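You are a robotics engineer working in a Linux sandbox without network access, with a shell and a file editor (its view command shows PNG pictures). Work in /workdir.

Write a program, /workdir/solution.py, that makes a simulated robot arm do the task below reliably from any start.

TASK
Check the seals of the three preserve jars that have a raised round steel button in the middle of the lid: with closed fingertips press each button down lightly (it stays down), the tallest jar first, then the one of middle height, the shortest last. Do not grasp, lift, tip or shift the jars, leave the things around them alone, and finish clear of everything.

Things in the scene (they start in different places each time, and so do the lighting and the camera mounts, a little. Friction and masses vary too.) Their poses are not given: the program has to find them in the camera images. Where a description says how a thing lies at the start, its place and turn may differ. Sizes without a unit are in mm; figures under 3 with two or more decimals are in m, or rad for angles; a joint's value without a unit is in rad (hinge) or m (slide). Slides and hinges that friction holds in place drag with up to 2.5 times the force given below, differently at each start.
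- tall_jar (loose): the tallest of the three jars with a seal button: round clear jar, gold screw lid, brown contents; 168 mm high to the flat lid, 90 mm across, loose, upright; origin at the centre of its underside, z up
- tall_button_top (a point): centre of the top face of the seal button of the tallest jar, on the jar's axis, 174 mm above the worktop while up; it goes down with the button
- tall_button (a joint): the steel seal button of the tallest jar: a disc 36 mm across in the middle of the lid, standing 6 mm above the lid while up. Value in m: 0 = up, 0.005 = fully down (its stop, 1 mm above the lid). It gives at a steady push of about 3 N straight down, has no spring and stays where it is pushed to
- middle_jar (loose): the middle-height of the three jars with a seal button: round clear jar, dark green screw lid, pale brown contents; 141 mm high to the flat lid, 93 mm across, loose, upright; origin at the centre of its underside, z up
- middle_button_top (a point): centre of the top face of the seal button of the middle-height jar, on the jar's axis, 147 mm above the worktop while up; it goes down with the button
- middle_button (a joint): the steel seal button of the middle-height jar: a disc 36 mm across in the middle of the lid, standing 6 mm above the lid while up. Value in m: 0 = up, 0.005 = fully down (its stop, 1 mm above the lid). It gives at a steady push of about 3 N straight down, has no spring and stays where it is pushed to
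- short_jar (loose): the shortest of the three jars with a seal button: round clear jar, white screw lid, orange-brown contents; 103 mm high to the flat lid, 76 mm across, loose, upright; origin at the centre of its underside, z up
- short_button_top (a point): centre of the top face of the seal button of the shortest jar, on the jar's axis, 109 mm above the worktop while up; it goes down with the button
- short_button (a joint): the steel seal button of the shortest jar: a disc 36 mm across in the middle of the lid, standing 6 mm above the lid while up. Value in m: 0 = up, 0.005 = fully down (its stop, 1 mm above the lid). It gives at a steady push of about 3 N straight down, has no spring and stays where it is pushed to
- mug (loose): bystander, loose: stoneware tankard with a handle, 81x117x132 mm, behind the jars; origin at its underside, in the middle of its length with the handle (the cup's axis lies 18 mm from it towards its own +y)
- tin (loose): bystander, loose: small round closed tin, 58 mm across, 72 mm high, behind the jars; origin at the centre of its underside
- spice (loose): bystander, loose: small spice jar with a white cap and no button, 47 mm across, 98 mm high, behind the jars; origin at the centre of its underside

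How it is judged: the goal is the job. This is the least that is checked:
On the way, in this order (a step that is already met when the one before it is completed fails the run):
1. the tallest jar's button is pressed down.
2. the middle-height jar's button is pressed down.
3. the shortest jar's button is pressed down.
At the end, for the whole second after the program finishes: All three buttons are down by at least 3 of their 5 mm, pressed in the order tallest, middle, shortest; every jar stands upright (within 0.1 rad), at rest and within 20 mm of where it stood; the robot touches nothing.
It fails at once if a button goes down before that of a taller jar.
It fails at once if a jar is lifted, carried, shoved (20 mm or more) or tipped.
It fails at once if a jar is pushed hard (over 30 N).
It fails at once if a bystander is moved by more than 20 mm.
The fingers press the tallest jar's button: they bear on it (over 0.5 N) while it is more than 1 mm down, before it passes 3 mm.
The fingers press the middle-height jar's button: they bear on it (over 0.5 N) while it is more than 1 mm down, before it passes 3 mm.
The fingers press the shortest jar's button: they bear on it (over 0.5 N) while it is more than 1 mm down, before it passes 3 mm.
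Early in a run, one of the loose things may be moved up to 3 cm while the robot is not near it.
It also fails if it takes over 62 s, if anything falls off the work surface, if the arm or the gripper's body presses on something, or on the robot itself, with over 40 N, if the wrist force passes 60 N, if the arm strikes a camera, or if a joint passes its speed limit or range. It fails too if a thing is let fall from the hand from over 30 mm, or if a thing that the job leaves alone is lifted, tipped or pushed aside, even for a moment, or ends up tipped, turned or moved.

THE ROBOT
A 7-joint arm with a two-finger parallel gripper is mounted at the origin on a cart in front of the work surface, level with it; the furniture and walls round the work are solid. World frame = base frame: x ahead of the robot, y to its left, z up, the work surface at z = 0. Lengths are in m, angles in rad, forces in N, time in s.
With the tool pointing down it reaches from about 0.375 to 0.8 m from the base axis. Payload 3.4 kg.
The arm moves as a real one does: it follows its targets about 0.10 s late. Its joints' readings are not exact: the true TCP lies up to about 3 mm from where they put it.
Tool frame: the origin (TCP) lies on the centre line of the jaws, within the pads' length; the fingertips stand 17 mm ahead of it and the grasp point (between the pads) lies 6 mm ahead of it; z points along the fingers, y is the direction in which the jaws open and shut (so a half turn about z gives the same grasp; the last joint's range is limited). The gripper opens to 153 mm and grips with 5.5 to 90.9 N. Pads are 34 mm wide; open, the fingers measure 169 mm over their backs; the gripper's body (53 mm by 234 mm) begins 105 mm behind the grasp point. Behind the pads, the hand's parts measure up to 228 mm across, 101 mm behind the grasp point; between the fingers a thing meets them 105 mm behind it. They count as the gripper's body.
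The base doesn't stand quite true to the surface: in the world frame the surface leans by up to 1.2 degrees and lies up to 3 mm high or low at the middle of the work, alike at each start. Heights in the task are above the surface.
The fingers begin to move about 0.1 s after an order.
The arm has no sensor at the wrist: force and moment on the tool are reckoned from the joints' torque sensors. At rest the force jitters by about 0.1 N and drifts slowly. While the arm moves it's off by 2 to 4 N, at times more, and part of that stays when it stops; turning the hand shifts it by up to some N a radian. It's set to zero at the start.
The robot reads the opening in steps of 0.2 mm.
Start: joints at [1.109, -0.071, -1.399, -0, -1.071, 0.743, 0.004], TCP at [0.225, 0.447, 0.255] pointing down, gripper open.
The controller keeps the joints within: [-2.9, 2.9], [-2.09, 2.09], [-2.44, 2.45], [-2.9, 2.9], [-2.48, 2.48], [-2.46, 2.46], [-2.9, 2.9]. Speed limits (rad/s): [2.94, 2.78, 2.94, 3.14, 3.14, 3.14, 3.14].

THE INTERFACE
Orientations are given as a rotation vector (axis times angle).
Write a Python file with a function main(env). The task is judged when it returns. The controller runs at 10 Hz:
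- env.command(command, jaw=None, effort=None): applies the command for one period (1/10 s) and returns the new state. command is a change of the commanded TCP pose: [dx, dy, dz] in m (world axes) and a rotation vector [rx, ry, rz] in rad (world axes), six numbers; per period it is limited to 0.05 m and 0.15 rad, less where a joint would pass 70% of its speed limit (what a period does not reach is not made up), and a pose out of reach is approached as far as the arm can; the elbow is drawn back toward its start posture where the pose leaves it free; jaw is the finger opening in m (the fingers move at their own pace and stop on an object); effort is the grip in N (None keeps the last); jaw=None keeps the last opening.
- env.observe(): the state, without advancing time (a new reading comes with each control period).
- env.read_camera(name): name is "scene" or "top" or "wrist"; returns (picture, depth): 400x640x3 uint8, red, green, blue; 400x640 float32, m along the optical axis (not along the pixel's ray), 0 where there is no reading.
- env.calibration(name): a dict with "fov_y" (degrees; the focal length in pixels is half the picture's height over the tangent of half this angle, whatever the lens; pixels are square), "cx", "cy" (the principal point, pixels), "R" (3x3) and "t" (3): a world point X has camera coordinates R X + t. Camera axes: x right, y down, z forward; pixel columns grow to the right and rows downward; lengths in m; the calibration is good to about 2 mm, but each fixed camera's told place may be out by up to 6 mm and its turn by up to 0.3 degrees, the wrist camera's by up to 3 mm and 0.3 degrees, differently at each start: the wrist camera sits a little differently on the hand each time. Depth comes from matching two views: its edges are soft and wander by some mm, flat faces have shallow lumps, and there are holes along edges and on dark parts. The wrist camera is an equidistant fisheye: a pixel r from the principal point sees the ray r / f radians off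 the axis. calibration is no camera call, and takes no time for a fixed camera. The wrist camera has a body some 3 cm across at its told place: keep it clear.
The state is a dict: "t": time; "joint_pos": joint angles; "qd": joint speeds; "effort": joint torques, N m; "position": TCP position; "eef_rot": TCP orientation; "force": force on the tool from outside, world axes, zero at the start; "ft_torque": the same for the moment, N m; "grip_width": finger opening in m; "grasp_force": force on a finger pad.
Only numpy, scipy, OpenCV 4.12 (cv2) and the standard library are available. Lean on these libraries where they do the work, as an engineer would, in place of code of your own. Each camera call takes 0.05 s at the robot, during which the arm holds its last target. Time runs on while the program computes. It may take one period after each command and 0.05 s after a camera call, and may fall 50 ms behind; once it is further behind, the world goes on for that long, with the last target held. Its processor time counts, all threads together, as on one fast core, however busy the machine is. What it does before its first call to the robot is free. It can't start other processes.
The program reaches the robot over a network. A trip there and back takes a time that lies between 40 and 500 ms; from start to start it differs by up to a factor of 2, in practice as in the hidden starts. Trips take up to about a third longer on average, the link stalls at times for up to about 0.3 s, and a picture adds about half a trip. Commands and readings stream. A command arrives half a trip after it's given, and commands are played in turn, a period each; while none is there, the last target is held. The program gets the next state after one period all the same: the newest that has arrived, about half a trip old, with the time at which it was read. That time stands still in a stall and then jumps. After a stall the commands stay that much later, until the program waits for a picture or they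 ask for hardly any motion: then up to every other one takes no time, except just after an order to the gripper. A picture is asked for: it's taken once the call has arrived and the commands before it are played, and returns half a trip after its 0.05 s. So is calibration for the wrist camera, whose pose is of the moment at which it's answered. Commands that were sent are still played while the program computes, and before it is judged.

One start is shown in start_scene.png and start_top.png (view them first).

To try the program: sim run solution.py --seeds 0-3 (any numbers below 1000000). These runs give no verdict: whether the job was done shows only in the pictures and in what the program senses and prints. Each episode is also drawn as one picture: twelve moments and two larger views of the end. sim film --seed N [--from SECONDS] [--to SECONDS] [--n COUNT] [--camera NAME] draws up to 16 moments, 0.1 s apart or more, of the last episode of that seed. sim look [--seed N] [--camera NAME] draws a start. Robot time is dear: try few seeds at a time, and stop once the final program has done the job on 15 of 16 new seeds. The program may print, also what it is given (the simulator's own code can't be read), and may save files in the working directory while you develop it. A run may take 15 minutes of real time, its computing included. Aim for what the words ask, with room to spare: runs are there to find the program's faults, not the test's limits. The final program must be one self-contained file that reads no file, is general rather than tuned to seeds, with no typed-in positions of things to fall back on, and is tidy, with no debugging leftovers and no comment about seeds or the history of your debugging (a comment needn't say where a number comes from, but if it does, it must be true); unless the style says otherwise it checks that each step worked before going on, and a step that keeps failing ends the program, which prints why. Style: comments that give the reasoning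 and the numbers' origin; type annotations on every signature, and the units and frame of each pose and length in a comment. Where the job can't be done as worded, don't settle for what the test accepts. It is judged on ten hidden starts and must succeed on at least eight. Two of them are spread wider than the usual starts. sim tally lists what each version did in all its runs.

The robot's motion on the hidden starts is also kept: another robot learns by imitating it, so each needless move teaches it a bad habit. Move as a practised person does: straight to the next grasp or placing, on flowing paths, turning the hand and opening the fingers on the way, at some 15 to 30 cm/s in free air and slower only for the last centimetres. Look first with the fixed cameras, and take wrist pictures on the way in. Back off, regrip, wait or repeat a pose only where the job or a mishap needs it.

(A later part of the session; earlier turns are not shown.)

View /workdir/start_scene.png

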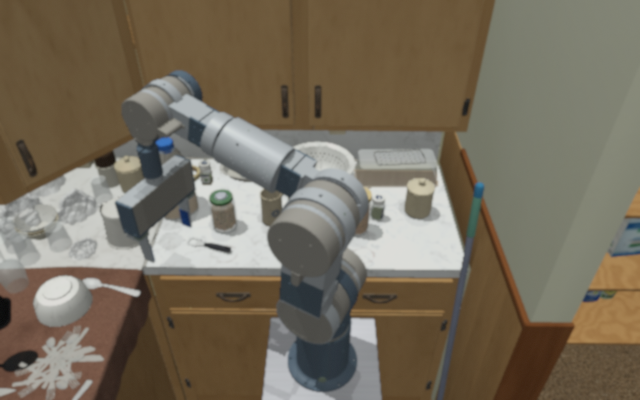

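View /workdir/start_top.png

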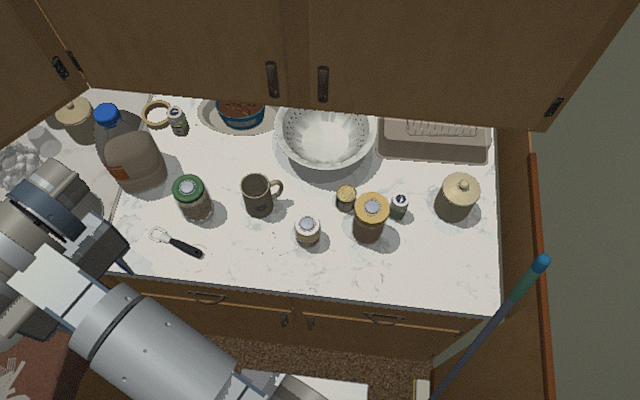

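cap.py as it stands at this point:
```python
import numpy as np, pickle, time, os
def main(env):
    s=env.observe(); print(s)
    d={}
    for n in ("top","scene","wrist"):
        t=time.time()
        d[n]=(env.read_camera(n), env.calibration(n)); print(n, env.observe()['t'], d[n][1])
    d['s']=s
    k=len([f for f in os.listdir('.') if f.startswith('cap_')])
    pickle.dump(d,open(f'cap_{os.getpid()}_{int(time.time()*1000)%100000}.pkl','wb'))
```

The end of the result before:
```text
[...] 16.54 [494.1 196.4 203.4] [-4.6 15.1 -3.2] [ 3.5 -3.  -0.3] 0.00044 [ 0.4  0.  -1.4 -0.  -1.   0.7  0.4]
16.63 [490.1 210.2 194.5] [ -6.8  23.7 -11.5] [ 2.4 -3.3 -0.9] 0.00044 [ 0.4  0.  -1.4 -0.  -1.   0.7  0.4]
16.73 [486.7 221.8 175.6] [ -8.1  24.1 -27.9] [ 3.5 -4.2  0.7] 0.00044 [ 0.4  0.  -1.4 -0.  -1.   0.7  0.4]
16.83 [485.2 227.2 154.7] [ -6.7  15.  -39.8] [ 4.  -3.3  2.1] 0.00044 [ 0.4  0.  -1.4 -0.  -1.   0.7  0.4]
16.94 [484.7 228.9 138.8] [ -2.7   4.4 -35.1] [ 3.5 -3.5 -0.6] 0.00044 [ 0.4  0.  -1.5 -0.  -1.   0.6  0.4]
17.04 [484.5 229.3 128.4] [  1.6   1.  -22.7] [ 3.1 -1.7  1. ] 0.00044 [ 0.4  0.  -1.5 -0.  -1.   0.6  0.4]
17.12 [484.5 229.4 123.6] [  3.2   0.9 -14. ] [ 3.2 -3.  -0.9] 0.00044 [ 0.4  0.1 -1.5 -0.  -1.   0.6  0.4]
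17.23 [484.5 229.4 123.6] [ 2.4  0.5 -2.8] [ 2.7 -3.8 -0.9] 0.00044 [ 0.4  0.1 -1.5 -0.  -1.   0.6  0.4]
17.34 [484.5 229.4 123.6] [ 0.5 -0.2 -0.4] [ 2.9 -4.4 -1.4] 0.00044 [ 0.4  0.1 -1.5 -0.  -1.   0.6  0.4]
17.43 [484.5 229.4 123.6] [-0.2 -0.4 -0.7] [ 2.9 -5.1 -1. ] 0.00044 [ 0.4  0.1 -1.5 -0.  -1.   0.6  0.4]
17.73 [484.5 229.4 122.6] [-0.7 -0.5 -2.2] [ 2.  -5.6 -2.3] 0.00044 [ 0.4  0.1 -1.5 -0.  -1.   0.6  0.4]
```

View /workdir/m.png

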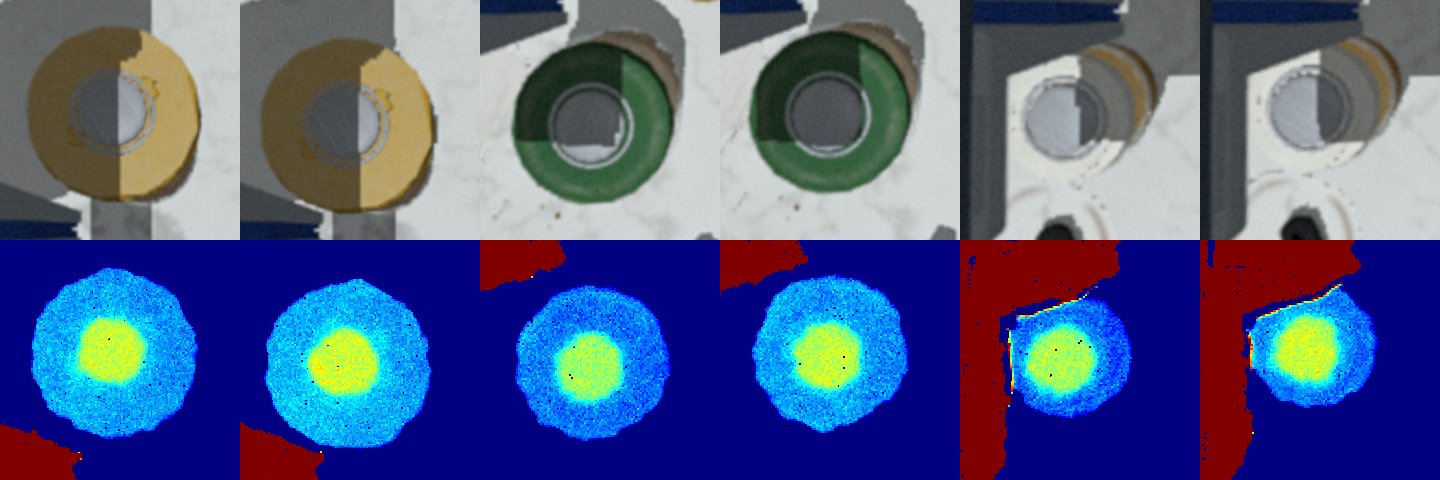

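```bash
cd /workdir; cat > solution.py <<'E'
"""Press the seal buttons of three preserve jars, tallest first.

The top camera finds the jars and the furniture round them. The closed hand
then swings from button to button, takes one wrist picture on each way in and
presses straight down until it feels the button's stop.

Unless a comment says otherwise, lengths are in m, angles in rad, forces in N,
and points and orientations are in the world (base) frame.
"""
from __future__ import annotations

from dataclasses import dataclass
from typing import Any

import cv2
import numpy as np
from scipy.interpolate import BSpline
from scipy.spatial import cKDTree
from scipy.spatial.transform import Rotation, Slerp

UP = np.array([0.0, 0.0, 1.0])

# The button (m), from the task description.
BUTTON_RADIUS = 0.018
BUTTON_RISE = 0.006  # its top above the lid while up
BUTTON_STROKE = 0.005


class StepFailed(Exception):
    """A step did not work, and the job cannot go on."""


@dataclass(frozen=True)
class Jar:
    """A jar: sizes from the task description, colour from the top camera's pictures."""

    name: str
    height: float  # m, worktop to the flat lid
    radius: float  # m
    tint: tuple[float, float, float]  # the lid's RGB over the button's, scaled to mean 1


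JARS = (  # in pressing order
    Jar("tall", 0.168, 0.045, (1.2, 1.05, 0.75)),  # gold
    Jar("middle", 0.141, 0.0465, (0.9, 1.2, 0.9)),  # green
    Jar("short", 0.103, 0.038, (1.03, 1.0, 0.97)),  # white
)


# ------------------------------------------------------------------ seeing

# A surface this near (m) to a jar's lid and button belongs to that jar:
# the jars' heights differ by 27 mm or more.
LEVEL_BAND = 0.012


@dataclass
class View:
    """One colour and depth picture, and the camera's pose when it was taken."""

    colour: np.ndarray
    depth: np.ndarray  # m along the optical axis, 0 = no reading
    lens: dict[str, Any]  # the calibration; only fov_y, cx and cy are used
    fisheye: bool
    axes: np.ndarray  # 3x3, the camera's axes as columns, world frame
    origin: np.ndarray  # m, world frame

    @property
    def focal(self) -> float:
        """Focal length in pixels."""
        return self.depth.shape[0] / 2 / np.tan(np.radians(self.lens["fov_y"]) / 2)

    def cloud(self) -> np.ndarray:
        """World points (m) of a pinhole picture, without holes and depth edges."""
        # Soft depth edges smear points through empty air. A step of 6 cm
        # within 3x3 pixels marks them, yet keeps walls seen at a slant.
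        step = cv2.morphologyEx(self.depth, cv2.MORPH_GRADIENT, np.ones((3, 3), np.uint8))
        rows, cols = np.nonzero((self.depth > 0) & (step < 0.06))
        rays = np.column_stack([(cols - self.lens["cx"]) / self.focal,
                                (rows - self.lens["cy"]) / self.focal, np.ones(len(rows))])
        return (rays * self.depth[rows, cols, None]) @ self.axes.T + self.origin

    def resample(self, grid: np.ndarray) -> tuple[np.ndarray, np.ndarray]:
        """Look along the rays through a grid of world points (m).

        Returns the colour seen (RGB, 0 to 1) and how far above each point the
        ray meets a surface (m, world z; infinite where there is no reading).
        """
        rays = grid - self.origin
        local = rays @ self.axes
        slope = local[..., :2] / local[..., 2:]
        if self.fisheye:
            tangent = np.linalg.norm(slope, axis=-1, keepdims=True) + 1e-9
            slope = slope * np.arctan(tangent) / tangent
        pixels = (slope * self.focal + (self.lens["cx"], self.lens["cy"])).astype(np.float32)
        colour = cv2.remap(self.colour, pixels, None, cv2.INTER_LINEAR)
        depth = cv2.remap(self.depth, pixels, None, cv2.INTER_NEAREST)
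        above = rays[..., 2] * (depth / local[..., 2] - 1)
        return colour.astype(np.float32) / 255, np.where(depth > 0, above, np.inf)


def camera_pose(calibration: dict[str, Any]) -> tuple[np.ndarray, np.ndarray]:
    """A camera's axes (3x3, as columns) and origin (m) in the world frame."""
    axes = np.asarray(calibration["R"]).T
    return axes, -axes @ np.asarray(calibration["t"])


def fit_worktop(cloud: np.ndarray) -> np.ndarray:
    """The worktop as (a, b, c) of z = a x + b y + c, from world points (m)."""
    # It leans by up to 1.2 degrees, so it lies within 25 mm of z = 0. The
    # robot's cart is level with it, hence only points beyond the inner reach.
    points = cloud[(np.abs(cloud[:, 2]) < 0.025) & (cloud[:, 0] > 0.375)][::5]
    if len(points) < 500:
        raise StepFailed("the top camera does not see the worktop")
    design = np.column_stack([points[:, :2], np.ones(len(points))])
    keep = np.ones(len(points), bool)
    for band in (0.012, 0.008, 0.005, 0.005):  # m; sheds the feet of things
        plane = np.linalg.lstsq(design[keep], points[keep, 2], rcond=None)[0]
        keep = np.abs(design @ plane - points[:, 2]) < band
    return plane


def button_plane(jar: Jar, worktop: np.ndarray, low: np.ndarray, high: np.ndarray,
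                 cell: float) -> np.ndarray:
    """A grid of world points (m) at the height of a jar's raised button.

    It spans low to high (m, world x and y) in cells of the given size (m).
    Resampled on it, any picture shows the button as a true circle of known size.
    """
    x, y = np.meshgrid(np.arange(low[0], high[0], cell), np.arange(low[1], high[1], cell))
    z = worktop[0] * x + worktop[1] * y + worktop[2] + jar.height + BUTTON_RISE
    return np.dstack([x, y, z])


def ring_mean(image: np.ndarray, inner: float, outer: float, cell: float) -> np.ndarray:
    """Mean of an image over a ring round each cell; radii and cell size in m."""
    reach = int(np.ceil(outer / cell))
    distance = np.hypot(*np.mgrid[-reach:reach + 1, -reach:reach + 1]) * cell
    ring = ((distance >= inner) & (distance <= outer)).astype(np.float32)
    return cv2.filter2D(image.astype(np.float32), -1, ring / ring.sum())


def rim_strength(colour: np.ndarray, cell: float) -> np.ndarray:
    """How clearly a button-sized circular edge surrounds each cell (size in m)."""
    # The logarithm gives an edge the same strength in light and in shadow.
    log = np.log(colour + 0.05)
    slope = cv2.Sobel(log, -1, 1, 0) + 1j * cv2.Sobel(log, -1, 0, 1)
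    # Squaring doubles an edge's angle, so it does not matter which side is
    # darker. The root keeps a strong stray edge from outvoting a faint circle.
    edge = (slope ** 2).sum(axis=-1)
    edge /= np.abs(edge) ** 0.75 + 1e-6
    reach = int(np.ceil(BUTTON_RADIUS / cell)) + 1
    rows, cols = np.mgrid[-reach:reach + 1, -reach:reach + 1]
    ring = np.abs(np.hypot(rows, cols) * cell - BUTTON_RADIUS) < 0.002
    radial = ring * np.exp(2j * np.arctan2(rows, cols)) / ring.sum()
    return (cv2.filter2D(edge.real.copy(), -1, radial.real.copy())
            + cv2.filter2D(edge.imag.copy(), -1, radial.imag.copy()))


def find_from_top(view: View, jar: Jar, worktop: np.ndarray) -> np.ndarray:
    """Centre of the top of a jar's button (m, world frame), anywhere within reach.

    From this far, depth gives the jar's height and colour the button's outline.
    """
    cell = 0.0025  # m, about one pixel at the height of the lids
    grid = button_plane(jar, worktop, np.array([0.33, -0.5]), np.array([0.8, 0.5]), cell)
    colour, above = view.resample(grid)
    level = np.abs(above + BUTTON_RISE / 2) < LEVEL_BAND
    filled = ring_mean(level, 0.0, BUTTON_RADIUS + 0.006, cell)

    # The lid's colour is judged against the grey button, which cancels the
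    # lighting; it must be nearer to this jar's lid than to the other two.
    tint = (ring_mean(colour, BUTTON_RADIUS + 0.005, jar.radius - 0.008, cell)
            / (ring_mean(colour, 0.0, BUTTON_RADIUS - 0.004, cell) + 0.01))
    tint /= tint.mean(axis=-1, keepdims=True) + 1e-6
    nearest = np.argmin([((tint - other.tint) ** 2).sum(axis=-1) for other in JARS], axis=0)

    fits = (filled > 0.55) & (nearest == JARS.index(jar))
    score = np.where(fits, rim_strength(colour, cell), 0.0)
    best = np.unravel_index(np.argmax(score), score.shape)
    print("DBG top", jar.name, grid[best].round(3), "score %.2f"%score[best], "fill %.2f"%filled[best], tint[best].round(2), "2nd %.2f"%np.where(np.linalg.norm(grid-grid[best],axis=-1)>.04,score,0).max())
    if score[best] < 0.2:
        raise StepFailed(f"the top camera does not show the {jar.name} jar's button")
    return grid[best]


def find_from_wrist(view: View, jar: Jar, worktop: np.ndarray,
                    guess: np.ndarray) -> tuple[np.ndarray, float] | None:
    """The most raised disc on a jar's lid near a guess (m, world frame).

    Returns the centre of its top (m, world frame) and how far it stands above
    the lid (m), or None if the lid is not in view. Only depth is used: from
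    this near it resolves the button, while the hand's shadow spoils the colours.
    """
    cell = 0.001
    # 30 mm that the jar may have been moved, 15 mm of camera error, and the lid.
    reach = 0.08
    grid = button_plane(jar, worktop, guess[:2] - reach, guess[:2] + reach, cell)
    above = view.resample(grid)[1]
    level = np.abs(above + BUTTON_RISE / 2) < LEVEL_BAND  # leaves out the fingers, too
    above = np.where(level, above, 0.0)

    # The disc and the ring of lid round it each keep 2 mm off the soft edge between them.
    face, lid = (0.0, BUTTON_RADIUS - 0.002), (BUTTON_RADIUS + 0.002, BUTTON_RADIUS + 0.008)
    face_seen, lid_seen = ring_mean(level, *face, cell), ring_mean(level, *lid, cell)
    seen = (face_seen > 0.6) & (lid_seen > 0.5)
    if not seen.any():
        return None
    rise = (ring_mean(above, *face, cell) / (face_seen + 1e-6)
            - ring_mean(above, *lid, cell) / (lid_seen + 1e-6))
    best = np.unravel_index(np.argmax(np.where(seen, rise, -np.inf)), rise.shape)

    # Slide the grid point along its ray to the height measured on the disc.
    middle = level & (np.linalg.norm(grid - grid[best], axis=-1) < face[1])
    ray = grid[best] - view.origin
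    print("DBG wrist", jar.name, "rise %.1f"%(rise[best]*1e3), "seen %.2f %.2f"%(face_seen[best], lid_seen[best]), ((grid[best] + ray * np.median(above[middle]) / ray[2]-guess)*1e3).round(1))
    return grid[best] + ray * np.median(above[middle]) / ray[2], float(rise[best])


# ---------------------------------------------------------------- planning

# The hand in the tool frame (m). Widths are from the task description; the
# body's far end and the wrist housing were measured in the depth pictures.
FINGERTIP = np.array([0.017, 0.008, 0.017])  # a corner of the closed fingertips
BODY = np.array([(x, y, z) for x in (-0.027, 0.027) for y in np.linspace(-0.117, 0.117, 7)
                 for z in (-0.095, -0.155, -0.215)])
FINGERS = (0.0, 0.0, -0.065)  # centre of a ball round their upper part
WRIST = (0.0, 0.0, -0.36)  # where the housing of the sixth joint crosses the tool axis

# Fingers down and jaws along the counter, so that the wide body lies parallel
# to the cupboards and the wrist camera is on the far side of the fingers.
UPRIGHT = Rotation.from_rotvec([0.0, np.pi, 0.0])

PLANNED_ROOM = 0.045  # m round the hand; allows for the top camera's error and for swing
LEAST_ROOM = 0.025  # m; with less, the hand is turned anew once the wrist camera has looked
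HEADROOM = 0.035  # m between the fingertips and whatever they pass over
LOOK_OFFSET = 0.06  # m short of the button, where the fingers do not hide it
INNER_REACH = 0.39  # m from the base axis; the arm's stated limit is about 0.375


def tcp_for(tip: np.ndarray, rotation: Rotation) -> np.ndarray:
    """TCP position (m) that puts the lowest part of the fingertips at a point (m)."""
    # Held upright they touch with their middle; from some 5 degrees of lean, with an edge.
    return tip - rotation.apply(FINGERTIP * np.tanh(rotation.inv().apply(-UP) / 0.05))


def nearest_on_way(points: np.ndarray, start: np.ndarray, end: np.ndarray) -> np.ndarray:
    """For each point, the place on a straight way that is nearest from above (all m)."""
    way = end - start
    along = (points - start)[..., :2] @ way[:2] / (way[:2] @ way[:2] + 1e-9)
    return start + np.clip(along, 0.0, 1.0)[..., None] * way


class Surroundings:
    """What stands on and round the worktop, as the top camera saw it."""

    def __init__(self, cloud: np.ndarray, tcp: np.ndarray, camera: np.ndarray) -> None:
        """cloud, and tcp at the time of the picture: m, world frame. camera: m, tool frame."""
        points = cloud[cloud[:, 2] > 0.04][::3]
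        # The arm lies in the upright plane from the base to the TCP, and no
        # part of it is more than 0.17 m from there.
        from_arm = (points - nearest_on_way(points, np.zeros(3), tcp))[:, :2]
        self.points = points[np.linalg.norm(from_arm, axis=1) > 0.17]
        self.tree = cKDTree(self.points, balanced_tree=False)
        # The hand as balls: centres in the tool frame, and radii (m).
        self.centres = np.vstack([BODY, FINGERS, camera, WRIST, WRIST, WRIST])
        self.radii = np.r_[np.zeros(len(BODY)), 0.03, 0.02, 0.055, 0.055, 0.055]

    def clearance(self, tip: np.ndarray, rotations: Rotation) -> np.ndarray:
        """Room (m) round the hand for each of some orientations, fingertips at tip (m)."""
        centres = (tcp_for(tip, rotations)[:, None]
                   + self.centres @ rotations.as_matrix().transpose(0, 2, 1))
        # The housing juts out 125 mm to the arm's right, however the hand is turned.
        centres[:, -2:] += np.outer((0.045, 0.09), np.cross(tip, UP) / np.hypot(*tip[:2]))
        far = PLANNED_ROOM + self.radii.max()
        distance = self.tree.query(centres, distance_upper_bound=far)[0]
        return (np.minimum(distance, far) - self.radii).min(axis=1)

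    def hand_rotation(self, button: np.ndarray, height: float, preferred: Rotation,
                      room: float) -> Rotation:
        """The orientation nearest the preferred one that leaves room (m) round the hand.

        It must suit the button (m) and the way down to it from a height (m, world z).
        The hand may turn about its axis and lean back towards the base, which
        draws the wrist and its camera away from the cupboards and the wall.
        """
        tips = (button, np.r_[button[:2], height])
        if all(self.clearance(tip, Rotation.concatenate([preferred]))[0] >= room for tip in tips):
            print("DBG pose pref")
            return preferred
        right = np.cross(button, UP) / np.hypot(*button[:2])
        leans, turns = np.radians(np.mgrid[0:26:5, -45:46:15]).reshape(2, -1, 1)
        options = Rotation.from_rotvec(leans * right) * Rotation.from_rotvec(turns * UP) * UPRIGHT
        clearance = np.min([self.clearance(tip, options) for tip in tips], axis=0)
        # A centimetre of missing room weighs as much as a quarter radian of turning.
        cost = (options * preferred.inv()).magnitude() + 25 * np.maximum(room - clearance, 0.0)
        best = int(np.argmin(cost))
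        print("DBG pose", np.degrees([leans[best,0],turns[best,0]]).round(), "clear %.3f"%clearance[best])
        if clearance[best] < 0.005:
            raise StepFailed(f"no room for the hand at {button.round(3)}")
        return options[best]

    def passing_height(self, start: np.ndarray, end: np.ndarray) -> float:
        """Height (m, world z) at which the fingertips clear all between two points (m)."""
        # 80 mm covers the fingers' width, the way's bow and a thing moved by
        # 30 mm. What is higher than 0.25 m hangs on the wall or leans on it.
        points = self.points[self.points[:, 2] < 0.25]
        near = np.linalg.norm((points - nearest_on_way(points, start, end))[:, :2], axis=1) < 0.08
        return float(points[near, 2].max(initial=end[2])) + HEADROOM


def look_point(start: np.ndarray, button: np.ndarray, rotation: Rotation,
               height: float) -> np.ndarray:
    """Fingertip position (m) for the wrist picture on the way from start to a button (m).

    It lies at the given height (m, world z).
    """
    # The hand hides what lies on its +x side, so the button is kept at least
    # 15 mm on the camera's side, and otherwise in the direction of travel.
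    heading = rotation.inv().apply(np.r_[(button - start)[:2], 0.0])[:2]
    x = min(heading[0] / (np.linalg.norm(heading) + 1e-9), -0.25)
    aside = LOOK_OFFSET * np.array([x, np.copysign(np.sqrt(1 - x * x), heading[1]), 0.0])
    tip = button - rotation.apply(aside) - tcp_for(np.zeros(3), rotation)
    axis = rotation.apply(UP)
    return tip + axis * (height - tip[2]) / axis[2]


def way_over(start: np.ndarray, look: np.ndarray) -> list[np.ndarray]:
    """Corners (m) of the fingertips' way from start to a look point (m)."""
    corners = []
    if start[2] < look[2]:
        # Straight up off the button, then bending over within 12 cm.
        start = np.r_[start[:2], look[2]]
        share = min(0.5, 0.12 / (np.linalg.norm(look - start) + 1e-9))
        corners += [start, start + share * (look - start)]
    inner = nearest_on_way(np.zeros(3), start, look)
    radius = np.hypot(*inner[:2])
    if not corners and radius < INNER_REACH:
        # Swing round the base; the rounded path gets half as far out as its corner.
        corners.append(np.r_[inner[:2] * (2 * INNER_REACH / radius - 1), inner[2]])
    return [*corners, look]


# ------------------------------------------------------------------ moving

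PERIOD = 0.1  # s, the controller's period
CRUISE_SPEED = 0.28  # m/s
SLOW_SPEED = 0.025  # m/s at both ends of a glide
ACCELERATION = 0.6  # m/s^2 along the path; twice that is allowed across it
TURN_SPEED = 0.9  # rad/s, well under the controller's 1.5


class Arm:
    """Moves the closed fingertips, keeps track of their commanded pose and takes wrist pictures."""

    def __init__(self, env: Any) -> None:
        self.env = env
        self.state = env.observe()
        self.tcp = np.array(self.state["position"])  # commanded, m, world frame
        self.rotation = Rotation.from_rotvec(self.state["eef_rot"])  # commanded
        self.last_move = np.zeros(3)  # m, the TCP's latest commanded step
        self.closing = False
        # The camera's mount (tool frame, m) is read once, while the arm is at
        # rest; asking with each picture would halt the arm for another trip.
        self.lens = env.calibration("wrist")
        axes, origin = camera_pose(self.lens)
        self.camera_axes = self.rotation.inv().as_matrix() @ axes
        self.camera_origin = self.rotation.inv().apply(origin - self.tcp)

    @property
    def tip(self) -> np.ndarray:
        """Commanded position (m) of the lowest part of the fingertips."""
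        return self.tcp - tcp_for(np.zeros(3), self.rotation)

    @property
    def sensed_tip(self) -> np.ndarray:
        """Position (m) of the lowest part of the fingertips in the newest reading."""
        return self.state["position"] - tcp_for(np.zeros(3), self.rotation)

    def step(self, tip: np.ndarray, rotation: Rotation) -> None:
        """Command one period's move to a fingertip position (m); the first also shuts the jaws."""
        tcp = tcp_for(tip, rotation)
        self.last_move = tcp - self.tcp
        change = np.r_[self.last_move, (rotation * self.rotation.inv()).as_rotvec()]
        grip = {} if self.closing else {"jaw": 0.0, "effort": 20.0}
        self.state = self.env.command(change, **grip)
        self.tcp, self.rotation, self.closing = tcp, rotation, True

    def glide(self, corners: list[np.ndarray], rotation: Rotation) -> None:
        """Move the fingertips by way of some corners (m), rounding them off and turning the hand."""
        corners = [self.tip, *corners]
        degree = min(2, len(corners) - 1)
        knots = np.r_[[0.0] * degree, np.linspace(0, 1, len(corners) - degree + 1), [1.0] * degree]
        spline, samples = BSpline(knots, np.array(corners), degree), np.linspace(0, 1, 200)
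        path, tangent, bend = (spline(samples, order) for order in range(3))
        run = np.r_[0.0, np.cumsum(np.linalg.norm(np.diff(path, axis=0), axis=1))]

        # The fastest speed from which every bend and both ends can be met.
        radius = ((np.linalg.norm(tangent, axis=1) ** 3 + 1e-9)
                  / (np.linalg.norm(np.cross(tangent, bend), axis=1) + 1e-12))
        limit = np.clip(np.sqrt(2 * ACCELERATION * radius), SLOW_SPEED, CRUISE_SPEED)
        limit[[0, -1]] = SLOW_SPEED
        speed = np.sqrt((limit ** 2 + 2 * ACCELERATION * np.abs(run - run[:, None])).min(axis=1))
        time = np.r_[0.0, np.cumsum(2 * np.diff(run) / (speed[1:] + speed[:-1]))]

        # The eased turn peaks at 1.5 times its mean rate.
        turn = Slerp([0, 1], Rotation.concatenate([self.rotation, rotation]))
        duration = max(time[-1], 1.5 * (rotation * self.rotation.inv()).magnitude() / TURN_SPEED)
        for share in np.linspace(0, 1, int(np.ceil(duration / PERIOD)) + 1)[1:]:
            tip = np.array([np.interp(share * time[-1], time, axis) for axis in path.T])
            self.step(tip, turn(min(share ** 2 * (3 - 2 * share), 1.0)))

    def wrist_view(self) -> View:
        """Take a wrist picture at the end of a glide, and check that the hand got there, shut."""
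        colour, depth = self.env.read_camera("wrist")
        self.state = self.env.observe()
        miss = np.linalg.norm(self.state["position"] - self.tcp)
        if miss > 0.02:
            raise StepFailed(f"the hand is {miss * 1000:.0f} mm from where it was sent")
        if self.state["grip_width"] > 0.005:
            raise StepFailed("the fingers did not close")
        # The arm runs 0.1 s late: the reading is from when it had arrived, the
        # picture from when most of the last step was still to go.
        rotation = Rotation.from_rotvec(self.state["eef_rot"])
        tcp = self.state["position"] - 0.8 * self.last_move
        print("DBG view t %.2f"%self.state["t"], ((self.state["position"] - self.tcp)*1e3).round(1), (self.last_move*1e3).round(1))
        return View(colour, depth, self.lens, True, rotation.as_matrix() @ self.camera_axes,
                    tcp + rotation.apply(self.camera_origin))


# ---------------------------------------------------------------- pressing

# Measured: the arm gives about 1 mm per 11 N, and a force is read some two
# periods after the command that caused it. The stop must therefore be met in
# steps of a quarter millimetre to stay far below the jar's limit of 30 N.
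STIFFNESS = 11000.0  # N/m
PRESS_STEP = 0.0009  # m per period
CREEP_STEP = 0.00025  # m per period, for the last millimetre
PRESS_START = 0.008  # m above the button; the wrist camera's mount is out by up to 3 mm
TOUCH_FORCE = 2.0  # N within two periods; the lightest button takes 3 N
STOP_FORCE = 9.0  # N; the stiffest button gives at 7.5 N
MOST_FORCE = 13.0  # N; ends a press however short it was
FULL_TRAVEL = 0.0035  # m; the touch is felt up to one step into the 5 mm stroke
ATTEMPTS = 3


def press(arm: Arm, top: float) -> bool:
    """Push straight down on a button whose top was seen at a height (m, world z).

    Returns whether it was felt to travel its stroke and reach its stop.
    """
    forces = [arm.state["force"][2]] * 2
    touch = None  # m, world z of the fingertips when they met the button
    unloaded = 0.0  # N, the reading just before that: its offset shifts with every move
    for _ in range(100):
        height, force = arm.sensed_tip[2], arm.state["force"][2]
        if touch is None and height < top + 0.005 and force - min(forces[-2:]) > TOUCH_FORCE:
            touch, unloaded = height, min(forces[-2:])
        elif force - unloaded < TOUCH_FORCE / 2:
            touch = None  # a real button would still be pushing back
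        forces.append(force)
        print("DBG   %.2f cmd %.1f obs %.1f f %.1f"%(arm.state["t"],(arm.tip[2]-top)*1e3,(height-top)*1e3,force), "T" if touch is not None else "")

        tip = arm.tip
        # The lead is how far the command may run ahead of the reading. It
        # bounds the force even if readings are late because the link stalls.
        step, lead = max(PRESS_STEP, 0.3 * (tip[2] - top)), 0.003
        if touch is not None:
            load, travel = force - unloaded, touch - height
            if load > MOST_FORCE or (load > STOP_FORCE and travel > FULL_TRAVEL):
                print("DBG press touch %.1f travel %.1f load %.1f"%((touch-top)*1e3,travel*1e3,load))
                return travel > FULL_TRAVEL
            step = np.clip(tip[2] - (touch - BUTTON_STROKE), CREEP_STEP, PRESS_STEP)
            if step == CREEP_STEP:
                lead = 0.0015 + load / STIFFNESS
        if height < top - BUTTON_RISE - 0.005:
            return False  # below where even the lid could be
        allowed = tip[2] - min(height - lead, top)
        arm.step(tip - UP * np.clip(allowed, CREEP_STEP / 5, step), arm.rotation)
    return False


def check_seal(arm: Arm, jar: Jar, worktop: np.ndarray, around: Surroundings,
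               button: np.ndarray, height: float, rotation: Rotation) -> None:
    """Go to a jar's button (m, as the top camera saw it), look at it and press it down.

    height (m, world z) and rotation are those planned for the way there.
    """
    start, pressed = arm.tip, False
    for attempt in range(ATTEMPTS + 1):
        # Should a look or a press fail, the next picture is taken from higher up.
        look = look_point(start, button, rotation, height + 0.02 * attempt)
        arm.glide(way_over(arm.tip, look), rotation)
        sighting = find_from_wrist(arm.wrist_view(), jar, worktop, button)
        if sighting is None:
            continue
        # A raised button stands 6 mm above the lid, a pressed one 1 mm.
        if sighting[1] < BUTTON_RISE / 2:
            if pressed:
                return
            continue
        if attempt == ATTEMPTS:
            break
        button = sighting[0]
        rotation = around.hand_rotation(button, height, rotation, LEAST_ROOM)
        arm.glide([np.r_[button[:2], look[2]], button + PRESS_START * UP], rotation)
        if press(arm, button[2]):
            return
        pressed = True
    reason = "does not go down" if pressed else "is not to be seen from the wrist"
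    raise StepFailed(f"the {jar.name} jar's button {reason}")


def check_seals(env: Any) -> None:
    """Look, plan all three presses while the arm is at rest, then carry them out."""
    arm = Arm(env)
    calibration = env.calibration("top")
    view = View(*env.read_camera("top"), calibration, False, *camera_pose(calibration))
    cloud = view.cloud()
    worktop = fit_worktop(cloud)
    around = Surroundings(cloud, arm.tcp, arm.camera_origin)

    plan, start = [], arm.tip
    for jar in JARS:
        button = find_from_top(view, jar, worktop)
        height = around.passing_height(start, button)
        plan.append((button, height, around.hand_rotation(button, height, UPRIGHT, PLANNED_ROOM)))
        start = button

    for jar, (button, height, rotation) in zip(JARS, plan):
        check_seal(arm, jar, worktop, around, button, height, rotation)
        print(f"The {jar.name} jar's button is down.")

    # Finish with the fingertips well above the last button.
    bottom = arm.tip
    arm.glide([bottom + 0.06 * UP], arm.rotation)
    if arm.sensed_tip[2] < bottom[2] + 0.02:
        raise StepFailed("the hand did not come clear of the last jar")


def main(env: Any) -> None:
    """Do the job, or print why it could not be done."""
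    try:
        check_seals(env)
    except StepFailed as reason:
        print(f"Stopped: {reason}.")
E
cat > t5.py <<'E'
from solution import *
import pickle,time
for f in ('c0.pkl','c1.pkl'):
    d=pickle.load(open(f,'rb')); (im,dp),c=d['top']
    t=time.time()
    v=View(im,dp,c,False,*camera_pose(c)); P=v.cloud(); w=fit_worktop(P)
    S=Surroundings(P,d['s']['position'],np.array([-.0665,-.0015,-.19])); st=d['s']['position']
    for j in JARS:
        b=find_from_top(v,j,w); h=S.passing_height(st,b); R=S.hand_rotation(b,h,UPRIGHT,.045); l=look_point(st,b,R,h); print(h,(l-b).round(3),time.time()-t); st=b
d=pickle.load(open('e1.pkl','rb')); w=d['w']
for i in range(10):
    im,dp,s,cmd,n=d['pics'][i]; k=min(i//3,2); j=JARS[k]; p=d['B'][k]
    R=Rotation.from_rotvec(s['eef_rot']); lm=d['L'][n-1][1]-d['L'][n-2][1]
    v=View(im,dp,d['cw'],True,R.as_matrix()@d['A'],s['position']-.8*lm+R.apply(d['o']))
    t=time.time(); print(i,find_from_wrist(v,j,w,p) is not None,time.time()-t)
    if i==9: find_from_wrist(v,JARS[1],w,d['B'][1])
E
python3 t5.py
```

```text
DBG top tall [ 0.518 -0.24   0.175] score 0.87 fill 1.00 [1.22 1.05 0.72] 2nd 0.00
DBG pose pref
0.2123168451461571 [-0.024  0.055  0.037] 0.0813140869140625
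DBG top middle [0.58  0.035 0.145] score 1.18 fill 0.96 [0.92 1.17 0.91] 2nd 0.00
DBG pose [15.  0.] clear 0.045
0.2123168451461571 [-0.051 -0.062  0.067] 0.15276813507080078
DBG top short [0.47  0.235 0.105] score 0.84 fill 0.94 [1.03 1.01 0.96] 2nd 0.09
DBG pose pref
0.18734424593461538 [-0.015 -0.058  0.082] 0.19252681732177734
DBG top tall [0.493 0.07  0.168] score 0.89 fill 1.00 [1.24 1.05 0.71] 2nd 0.00
DBG pose pref
0.20990847932671616 [-0.035  0.049  0.042] 0.06360864639282227
DBG top middle [ 0.48  -0.357  0.145] score 1.18 fill 1.00 [0.92 1.18 0.9 ] 2nd 0.00
DBG pose [25. 15.] clear 0.044
0.20990847932671616 [-0.078  0.078  0.065] 0.15610146522521973
DBG top short [ 0.613 -0.212  0.105] score 1.35 fill 0.55 [1.07 1.02 0.92] 2nd 0.85
DBG pose [20.  0.] clear 0.045
0.18541655639535434 [-0.087 -0.027  0.08 ] 0.23802757263183594
DBG wrist tall rise 5.0 seen 1.00 0.99 [-7.5  0.4  0. ]
0 True 0.008069992065429688
DBG wrist tall rise 5.1 seen 1.00 1.00 [-8.5  0.4 -0. ]
1 True 0.007851362228393555
DBG wrist tall rise 3.5 seen 0.60 0.74 [ 0.1  2.1 -1. ]
2 True 0.00785207748413086
DBG wrist middle rise 5.4 seen 1.00 1.00 [-6.7 -1.2 -3.6]
3 True 0.007854461669921875
DBG wrist middle rise 5.2 seen 1.00 0.99 [-7.6 -1.4 -2.9]
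4 True 0.007795810699462891
DBG wrist middle rise 2.4 seen 0.60 0.74 [ 3.2 -5.1 -7.2]
5 True 0.007718563079833984
DBG wrist short rise 5.7 seen 0.99 0.99 [-7.2 -4.4 -3.8]
6 True 0.00745391845703125
DBG wrist short rise 5.6 seen 1.00 0.97 [-7.  -4.5 -3.1]
7 True 0.007886171340942383
8 False 0.004260063171386719
9 False 0.004208803176879883
DBG wrist middle rise 0.8 seen 1.00 0.89 [-5.2 19.1 -9.2]
```

```bash
cd /workdir; mkdir -p tops; cat > cap.py <<'E'
import pickle, time, os
def main(env):
    d={'top':(env.read_camera('top'), env.calibration('top')),'s':env.observe()}
    pickle.dump(d,open(f'top_{os.getpid()}_{int(time.time()*1000)%100000}.pkl','wb'))
E
sim run cap.py --seeds 6-17 | grep -c ran; mv top_*.pkl tops/; cp c0.pkl c1.pkl tops/
cat > t6.py <<'E'
from solution import *
import pickle,glob
rows=[]
for f in sorted(glob.glob('tops/*.pkl')):
    d=pickle.load(open(f,'rb')); (im,dp),c=d['top']
    v=View(im,dp,c,False,*camera_pose(c)); P=v.cloud(); w=fit_worktop(P); print(f,w.round(4)); row=[]
    for jar in JARS:
        cell=.0025
        grid = button_plane(jar, w, np.array([0.33, -0.5]), np.array([0.8, 0.5]), cell)
        colour, above = v.resample(grid)
        level = np.abs(above + BUTTON_RISE / 2) < LEVEL_BAND
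        filled = ring_mean(level, 0.0, BUTTON_RADIUS + 0.006, cell)
        ring=ring_mean(colour, BUTTON_RADIUS + 0.005, jar.radius - 0.008, cell); disc=ring_mean(colour, 0.0, BUTTON_RADIUS - 0.004, cell)
        tint=ring/(disc+.01); tint /= tint.mean(axis=-1, keepdims=True) + 1e-6
        lg=np.log(colour.mean(-1)+.05); sd=np.sqrt(np.maximum(ring_mean(lg**2,0,.014,cell)-ring_mean(lg,0,.014,cell)**2,0))
        wide=ring_mean((above>-.045)&(above<.012),0,.03,cell)
        rs=rim_strength(colour,cell); sc=np.where(filled>.3,rs,0)
        for k in range(2):
            b=np.unravel_index(np.argmax(sc),sc.shape)
            if sc[b]>.3: print('   ',jar.name,grid[b].round(3),'rim %.2f fill %.2f wide %.2f sd %.2f'%(sc[b],filled[b],wide[b],sd[b]),tint[b].round(2))
            if k==0 or jar.name=='short':
                row.append(cv2.resize(cv2.getRectSubPix((colour[...,::-1]*255).astype('u1'),(44,44),(float(b[1]),float(b[0]))),None,fx=2,fy=2))
            sc[np.linalg.norm(grid-grid[b],axis=-1)<.04]=0
    rows.append(np.vstack(row))
cv2.imwrite('m.png',np.hstack(rows))
E
python3 t6.py
```

View /workdir/m.png

```text
12
tops/c0.pkl [-0.006  -0.0116  0.0018]
    tall [ 0.518 -0.24   0.175] rim 0.87 fill 1.00 wide 1.00 sd 0.03 [1.22 1.05 0.72]
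    tall [ 0.488 -0.212  0.175] rim 0.41 fill 0.72 wide 0.87 sd 0.22 [0.89 0.94 1.17]
    middle [0.58  0.035 0.145] rim 1.18 fill 0.96 wide 0.98 sd 0.02 [0.92 1.17 0.91]
    middle [ 0.66  -0.36   0.149] rim 0.72 fill 0.63 wide 0.96 sd 0.17 [1. 1. 1.]
    short [ 0.66  -0.205  0.109] rim 1.35 fill 0.47 wide 0.70 sd 0.41 [1.05 1.02 0.93]
    short [0.47  0.235 0.105] rim 0.84 fill 0.94 wide 0.92 sd 0.03 [1.03 1.01 0.96]
tops/c1.pkl [-0.0044 -0.0082 -0.0031]
    tall [0.493 0.07  0.168] rim 0.89 fill 1.00 wide 1.00 sd 0.02 [1.24 1.05 0.71]
    tall [0.648 0.483 0.164] rim 0.31 fill 0.37 wide 0.56 sd 0.03 [0.95 0.99 1.05]
    middle [ 0.48  -0.357  0.145] rim 1.18 fill 1.00 wide 1.00 sd 0.04 [0.92 1.18 0.9 ]
    middle [ 0.653 -0.345  0.144] rim 0.62 fill 0.70 wide 0.98 sd 0.21 [1.   1.   0.99]
    short [ 0.61  -0.212  0.105] rim 1.59 fill 0.54 wide 0.72 sd 0.40 [1.05 1.02 0.93]
    short [0.565 0.295 0.101] rim 0.85 fill 0.94 wide 0.94 sd 0.04 [1.04 1.   0.95]
tops/top_1370_5841.pkl [-0.0013 -0.0139 -0.0027]
    tall [ 0.465 -0.165  0.173] rim 0.88 fill 1.00 wide 0.99 sd 0.04 [1.19 1.07 0.75]
    tall [0.665 0.485 0.164] rim 0.31 fill 0.30 wide 0.54 sd 0.08 [0.95 0.99 1.05]
    middle [0.483 0.23  0.14 ] rim 1.20 fill 0.98 wide 0.98 sd 0.04 [0.93 1.16 0.91]
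    middle [ 0.66  -0.36   0.148] rim 0.66 fill 0.45 wide 0.99 sd 0.18 [1.   1.   0.99]
    short [ 0.643 -0.19   0.108] rim 1.33 fill 0.31 wide 0.69 sd 0.30 [1.04 1.02 0.94]
    short [0.48  0.105 0.104] rim 0.74 fill 0.99 wide 0.95 sd 0.11 [1.02 1.02 0.96]
tops/top_1372_5796.pkl [-0.004  -0.0108 -0.0013]
    tall [0.585 0.173 0.169] rim 1.01 fill 0.99 wide 0.99 sd 0.03 [1.24 1.06 0.7 ]
    tall [0.545 0.17  0.169] rim 0.45 fill 0.59 wide 0.88 sd 0.32 [0.9  0.94 1.16]
    middle [ 0.433 -0.287  0.147] rim 1.41 fill 0.98 wide 0.98 sd 0.04 [0.92 1.19 0.89]
    middle [ 0.658 -0.36   0.147] rim 0.77 fill 0.74 wide 0.99 sd 0.26 [1. 1. 1.]
    short [ 0.628 -0.202  0.107] rim 1.55 fill 0.31 wide 0.61 sd 0.42 [1.07 1.02 0.92]
    short [0.528 0.048 0.105] rim 0.82 fill 0.91 wide 0.89 sd 0.05 [0.99 1.01 0.99]
tops/top_1373_6026.pkl [ 0.0016 -0.0114 -0.007 ]
    tall [ 0.428 -0.22   0.17 ] rim 0.95 fill 1.00 wide 1.00 sd 0.04 [1.22 1.05 0.73]
    tall [ 0.385 -0.225  0.17 ] rim 0.40 fill 0.57 wide 0.66 sd 0.33 [0.88 0.94 1.18]
    middle [0.553 0.063 0.14 ] rim 1.12 fill 0.99 wide 0.98 sd 0.03 [0.91 1.18 0.91]
    middle [ 0.663 -0.355  0.145] rim 0.87 fill 0.48 wide 0.99 sd 0.30 [1. 1. 1.]
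    short [0.55  0.193 0.101] rim 0.83 fill 0.78 wide 0.78 sd 0.03 [1.03 1.   0.98]
    short [0.668 0.328 0.099] rim 0.66 fill 0.43 wide 0.72 sd 0.03 [0.96 0.98 1.06]
tops/top_1375_5772.pkl [-0.0019 -0.011   0.0003]
    tall [ 0.51  -0.332  0.177] rim 0.99 fill 0.98 wide 0.98 sd 0.04 [1.24 1.05 0.72]
    tall [ 0.475 -0.312  0.177] rim 0.41 fill 0.78 wide 0.95 sd 0.23 [0.94 0.96 1.11]
    middle [ 0.583 -0.01   0.146] rim 1.24 fill 0.99 wide 0.98 sd 0.06 [0.93 1.17 0.9 ]
    middle [ 0.658 -0.357  0.15 ] rim 0.71 fill 0.79 wide 0.99 sd 0.25 [1. 1. 1.]
    short [0.6   0.148 0.107] rim 1.00 fill 0.75 wide 0.78 sd 0.06 [1.04 0.99 0.97]
    short [0.713 0.258 0.105] rim 0.67 fill 0.62 wide 0.70 sd 0.03 [0.95 0.98 1.07]
tops/top_1402_8363.pkl [-0.0057 -0.007   0.0025]
    tall [ 0.495 -0.225  0.175] rim 0.75 fill 0.98 wide 1.00 sd 0.03 [1.22 1.05 0.72]
    tall [ 0.353 -0.492  0.178] rim 0.34 fill 0.44 wide 0.73 sd 0.03 [0.8  1.03 1.17]
    middle [0.57  0.043 0.146] rim 0.94 fill 0.96 wide 0.96 sd 0.02 [0.96 1.13 0.91]
    middle [ 0.658 -0.352  0.148] rim 0.60 fill 0.60 wide 0.89 sd 0.17 [1. 1. 1.]
    short [ 0.64  -0.207  0.109] rim 1.26 fill 0.31 wide 0.56 sd 0.38 [1.04 1.02 0.94]
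    short [0.48  0.123 0.108] rim 0.67 fill 0.92 wide 0.92 sd 0.03 [1.04 1.01 0.95]
tops/top_1405_8102.pkl [-0.0061 -0.0142 -0.0055]
    tall [0.538 0.28  0.161] rim 1.10 fill 0.98 wide 0.99 sd 0.04 [1.23 1.05 0.72]
    tall [0.655 0.485 0.158] rim 0.34 fill 0.37 wide 0.50 sd 0.06 [0.94 1.   1.06]
    middle [ 0.523 -0.175  0.141] rim 1.44 fill 0.99 wide 1.00 sd 0.03 [0.91 1.18 0.91]
    middle [ 0.65  -0.362  0.143] rim 0.40 fill 0.63 wide 0.95 sd 0.19 [1. 1. 1.]
    short [ 0.62  -0.222  0.103] rim 1.49 fill 0.33 wide 0.61 sd 0.38 [1.05 1.02 0.93]
    short [ 0.54  -0.037  0.101] rim 0.85 fill 0.76 wide 0.80 sd 0.04 [1.03 1.01 0.96]
tops/top_1408_8252.pkl [ 0.0033 -0.0095 -0.0129]
    tall [ 0.448 -0.177  0.164] rim 1.06 fill 0.98 wide 0.99 sd 0.05 [1.24 1.04 0.73]
    tall [0.653 0.478 0.159] rim 0.39 fill 0.35 wide 0.58 sd 0.04 [0.94 0.99 1.07]
    middle [0.575 0.04  0.136] rim 1.48 fill 0.94 wide 0.94 sd 0.05 [0.93 1.16 0.92]
    middle [ 0.66  -0.357  0.14 ] rim 0.74 fill 0.66 wide 0.94 sd 0.25 [1. 1. 1.]
    short [0.53  0.198 0.096] rim 0.92 fill 0.94 wide 0.87 sd 0.04 [1.04 0.99 0.98]
    short [0.62  0.153 0.097] rim 0.68 fill 0.34 wide 0.50 sd 0.03 [0.96 0.99 1.05]
tops/top_1411_8847.pkl [-0.0007 -0.012   0.0002]
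    tall [ 0.645 -0.102  0.175] rim 0.92 fill 1.00 wide 1.00 sd 0.03 [1.21 1.03 0.76]
    tall [ 0.61  -0.082  0.175] rim 0.37 fill 0.73 wide 0.86 sd 0.15 [0.9  0.96 1.14]
    middle [0.505 0.048 0.146] rim 1.28 fill 0.98 wide 0.97 sd 0.04 [0.95 1.11 0.94]
    middle [ 0.66  -0.357  0.151] rim 0.68 fill 0.57 wide 1.00 sd 0.18 [1.   1.   0.99]
    short [0.585 0.268 0.106] rim 0.64 fill 0.84 wide 0.87 sd 0.02 [1.04 0.99 0.98]
    short [0.65  0.175 0.107] rim 0.56 fill 0.49 wide 0.64 sd 0.02 [0.96 0.99 1.05]
tops/top_1434_10543.pkl [-0.0057 -0.0122  0.0023]
    tall [0.533 0.09  0.172] rim 0.78 fill 0.98 wide 0.99 sd 0.03 [1.23 1.06 0.71]
    tall [ 0.355 -0.49   0.18 ] rim 0.33 fill 0.30 wide 0.53 sd 0.04 [0.83 1.03 1.14]
    middle [ 0.45 -0.24  0.15] rim 1.06 fill 1.00 wide 0.99 sd 0.06 [0.92 1.18 0.9 ]
    middle [ 0.66  -0.345  0.15 ] rim 0.70 fill 0.82 wide 0.98 sd 0.19 [0.99 1.   1.01]
    short [ 0.643 -0.18   0.11 ] rim 1.43 fill 0.35 wide 0.63 sd 0.39 [1.06 1.02 0.93]
    short [0.535 0.218 0.106] rim 0.75 fill 0.90 wide 0.89 sd 0.03 [1.03 1.02 0.95]
tops/top_1437_11372.pkl [-0.0076 -0.009   0.0064]
    tall [0.445 0.223 0.175] rim 0.89 fill 1.00 wide 1.00 sd 0.03 [1.2  1.05 0.75]
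    tall [0.638 0.47  0.171] rim 0.34 fill 0.31 wide 0.59 sd 0.05 [0.96 1.   1.04]
    middle [ 0.423 -0.265  0.153] rim 1.23 fill 1.00 wide 0.99 sd 0.05 [0.94 1.13 0.93]
    middle [ 0.655 -0.347  0.152] rim 0.78 fill 0.30 wide 0.99 sd 0.23 [1.   1.   0.99]
    short [ 0.643 -0.23   0.113] rim 1.36 fill 0.39 wide 0.57 sd 0.31 [1.05 1.02 0.93]
    short [ 0.458 -0.027  0.112] rim 0.77 fill 0.87 wide 0.86 sd 0.07 [1.02 1.   0.99]
tops/top_1440_11257.pkl [-0.0005 -0.0144 -0.0027]
    tall [ 0.475 -0.135  0.173] rim 0.95 fill 0.99 wide 1.00 sd 0.04 [1.24 1.03 0.73]
    tall [0.643 0.468 0.164] rim 0.40 fill 0.30 wide 0.51 sd 0.03 [0.94 0.99 1.07]
    middle [ 0.608 -0.005  0.144] rim 1.46 fill 0.99 wide 1.00 sd 0.02 [0.91 1.18 0.91]
    middle [ 0.655 -0.362  0.149] rim 0.74 fill 0.67 wide 0.98 sd 0.25 [1. 1. 1.]
    short [ 0.62  -0.23   0.109] rim 1.68 fill 0.37 wide 0.64 sd 0.41 [1.06 1.02 0.92]
    short [0.598 0.308 0.102] rim 0.91 fill 0.91 wide 0.94 sd 0.12 [1.03 0.98 0.99]
tops/top_1448_11397.pkl [-0.003  -0.0119 -0.0027]
    tall [0.56  0.215 0.167] rim 0.88 fill 1.00 wide 1.00 sd 0.05 [1.2  1.05 0.75]
    tall [0.638 0.473 0.164] rim 0.40 fill 0.35 wide 0.59 sd 0.04 [0.96 1.   1.04]
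    middle [ 0.525 -0.322  0.147] rim 1.11 fill 0.99 wide 1.00 sd 0.04 [0.94 1.14 0.92]
    short [ 0.628 -0.187  0.107] rim 1.45 fill 0.46 wide 0.64 sd 0.32 [1.04 1.01 0.95]
    short [ 0.483 -0.007  0.105] rim 0.93 fill 0.88 wide 0.86 sd 0.05 [1.03 1.01 0.96]
```

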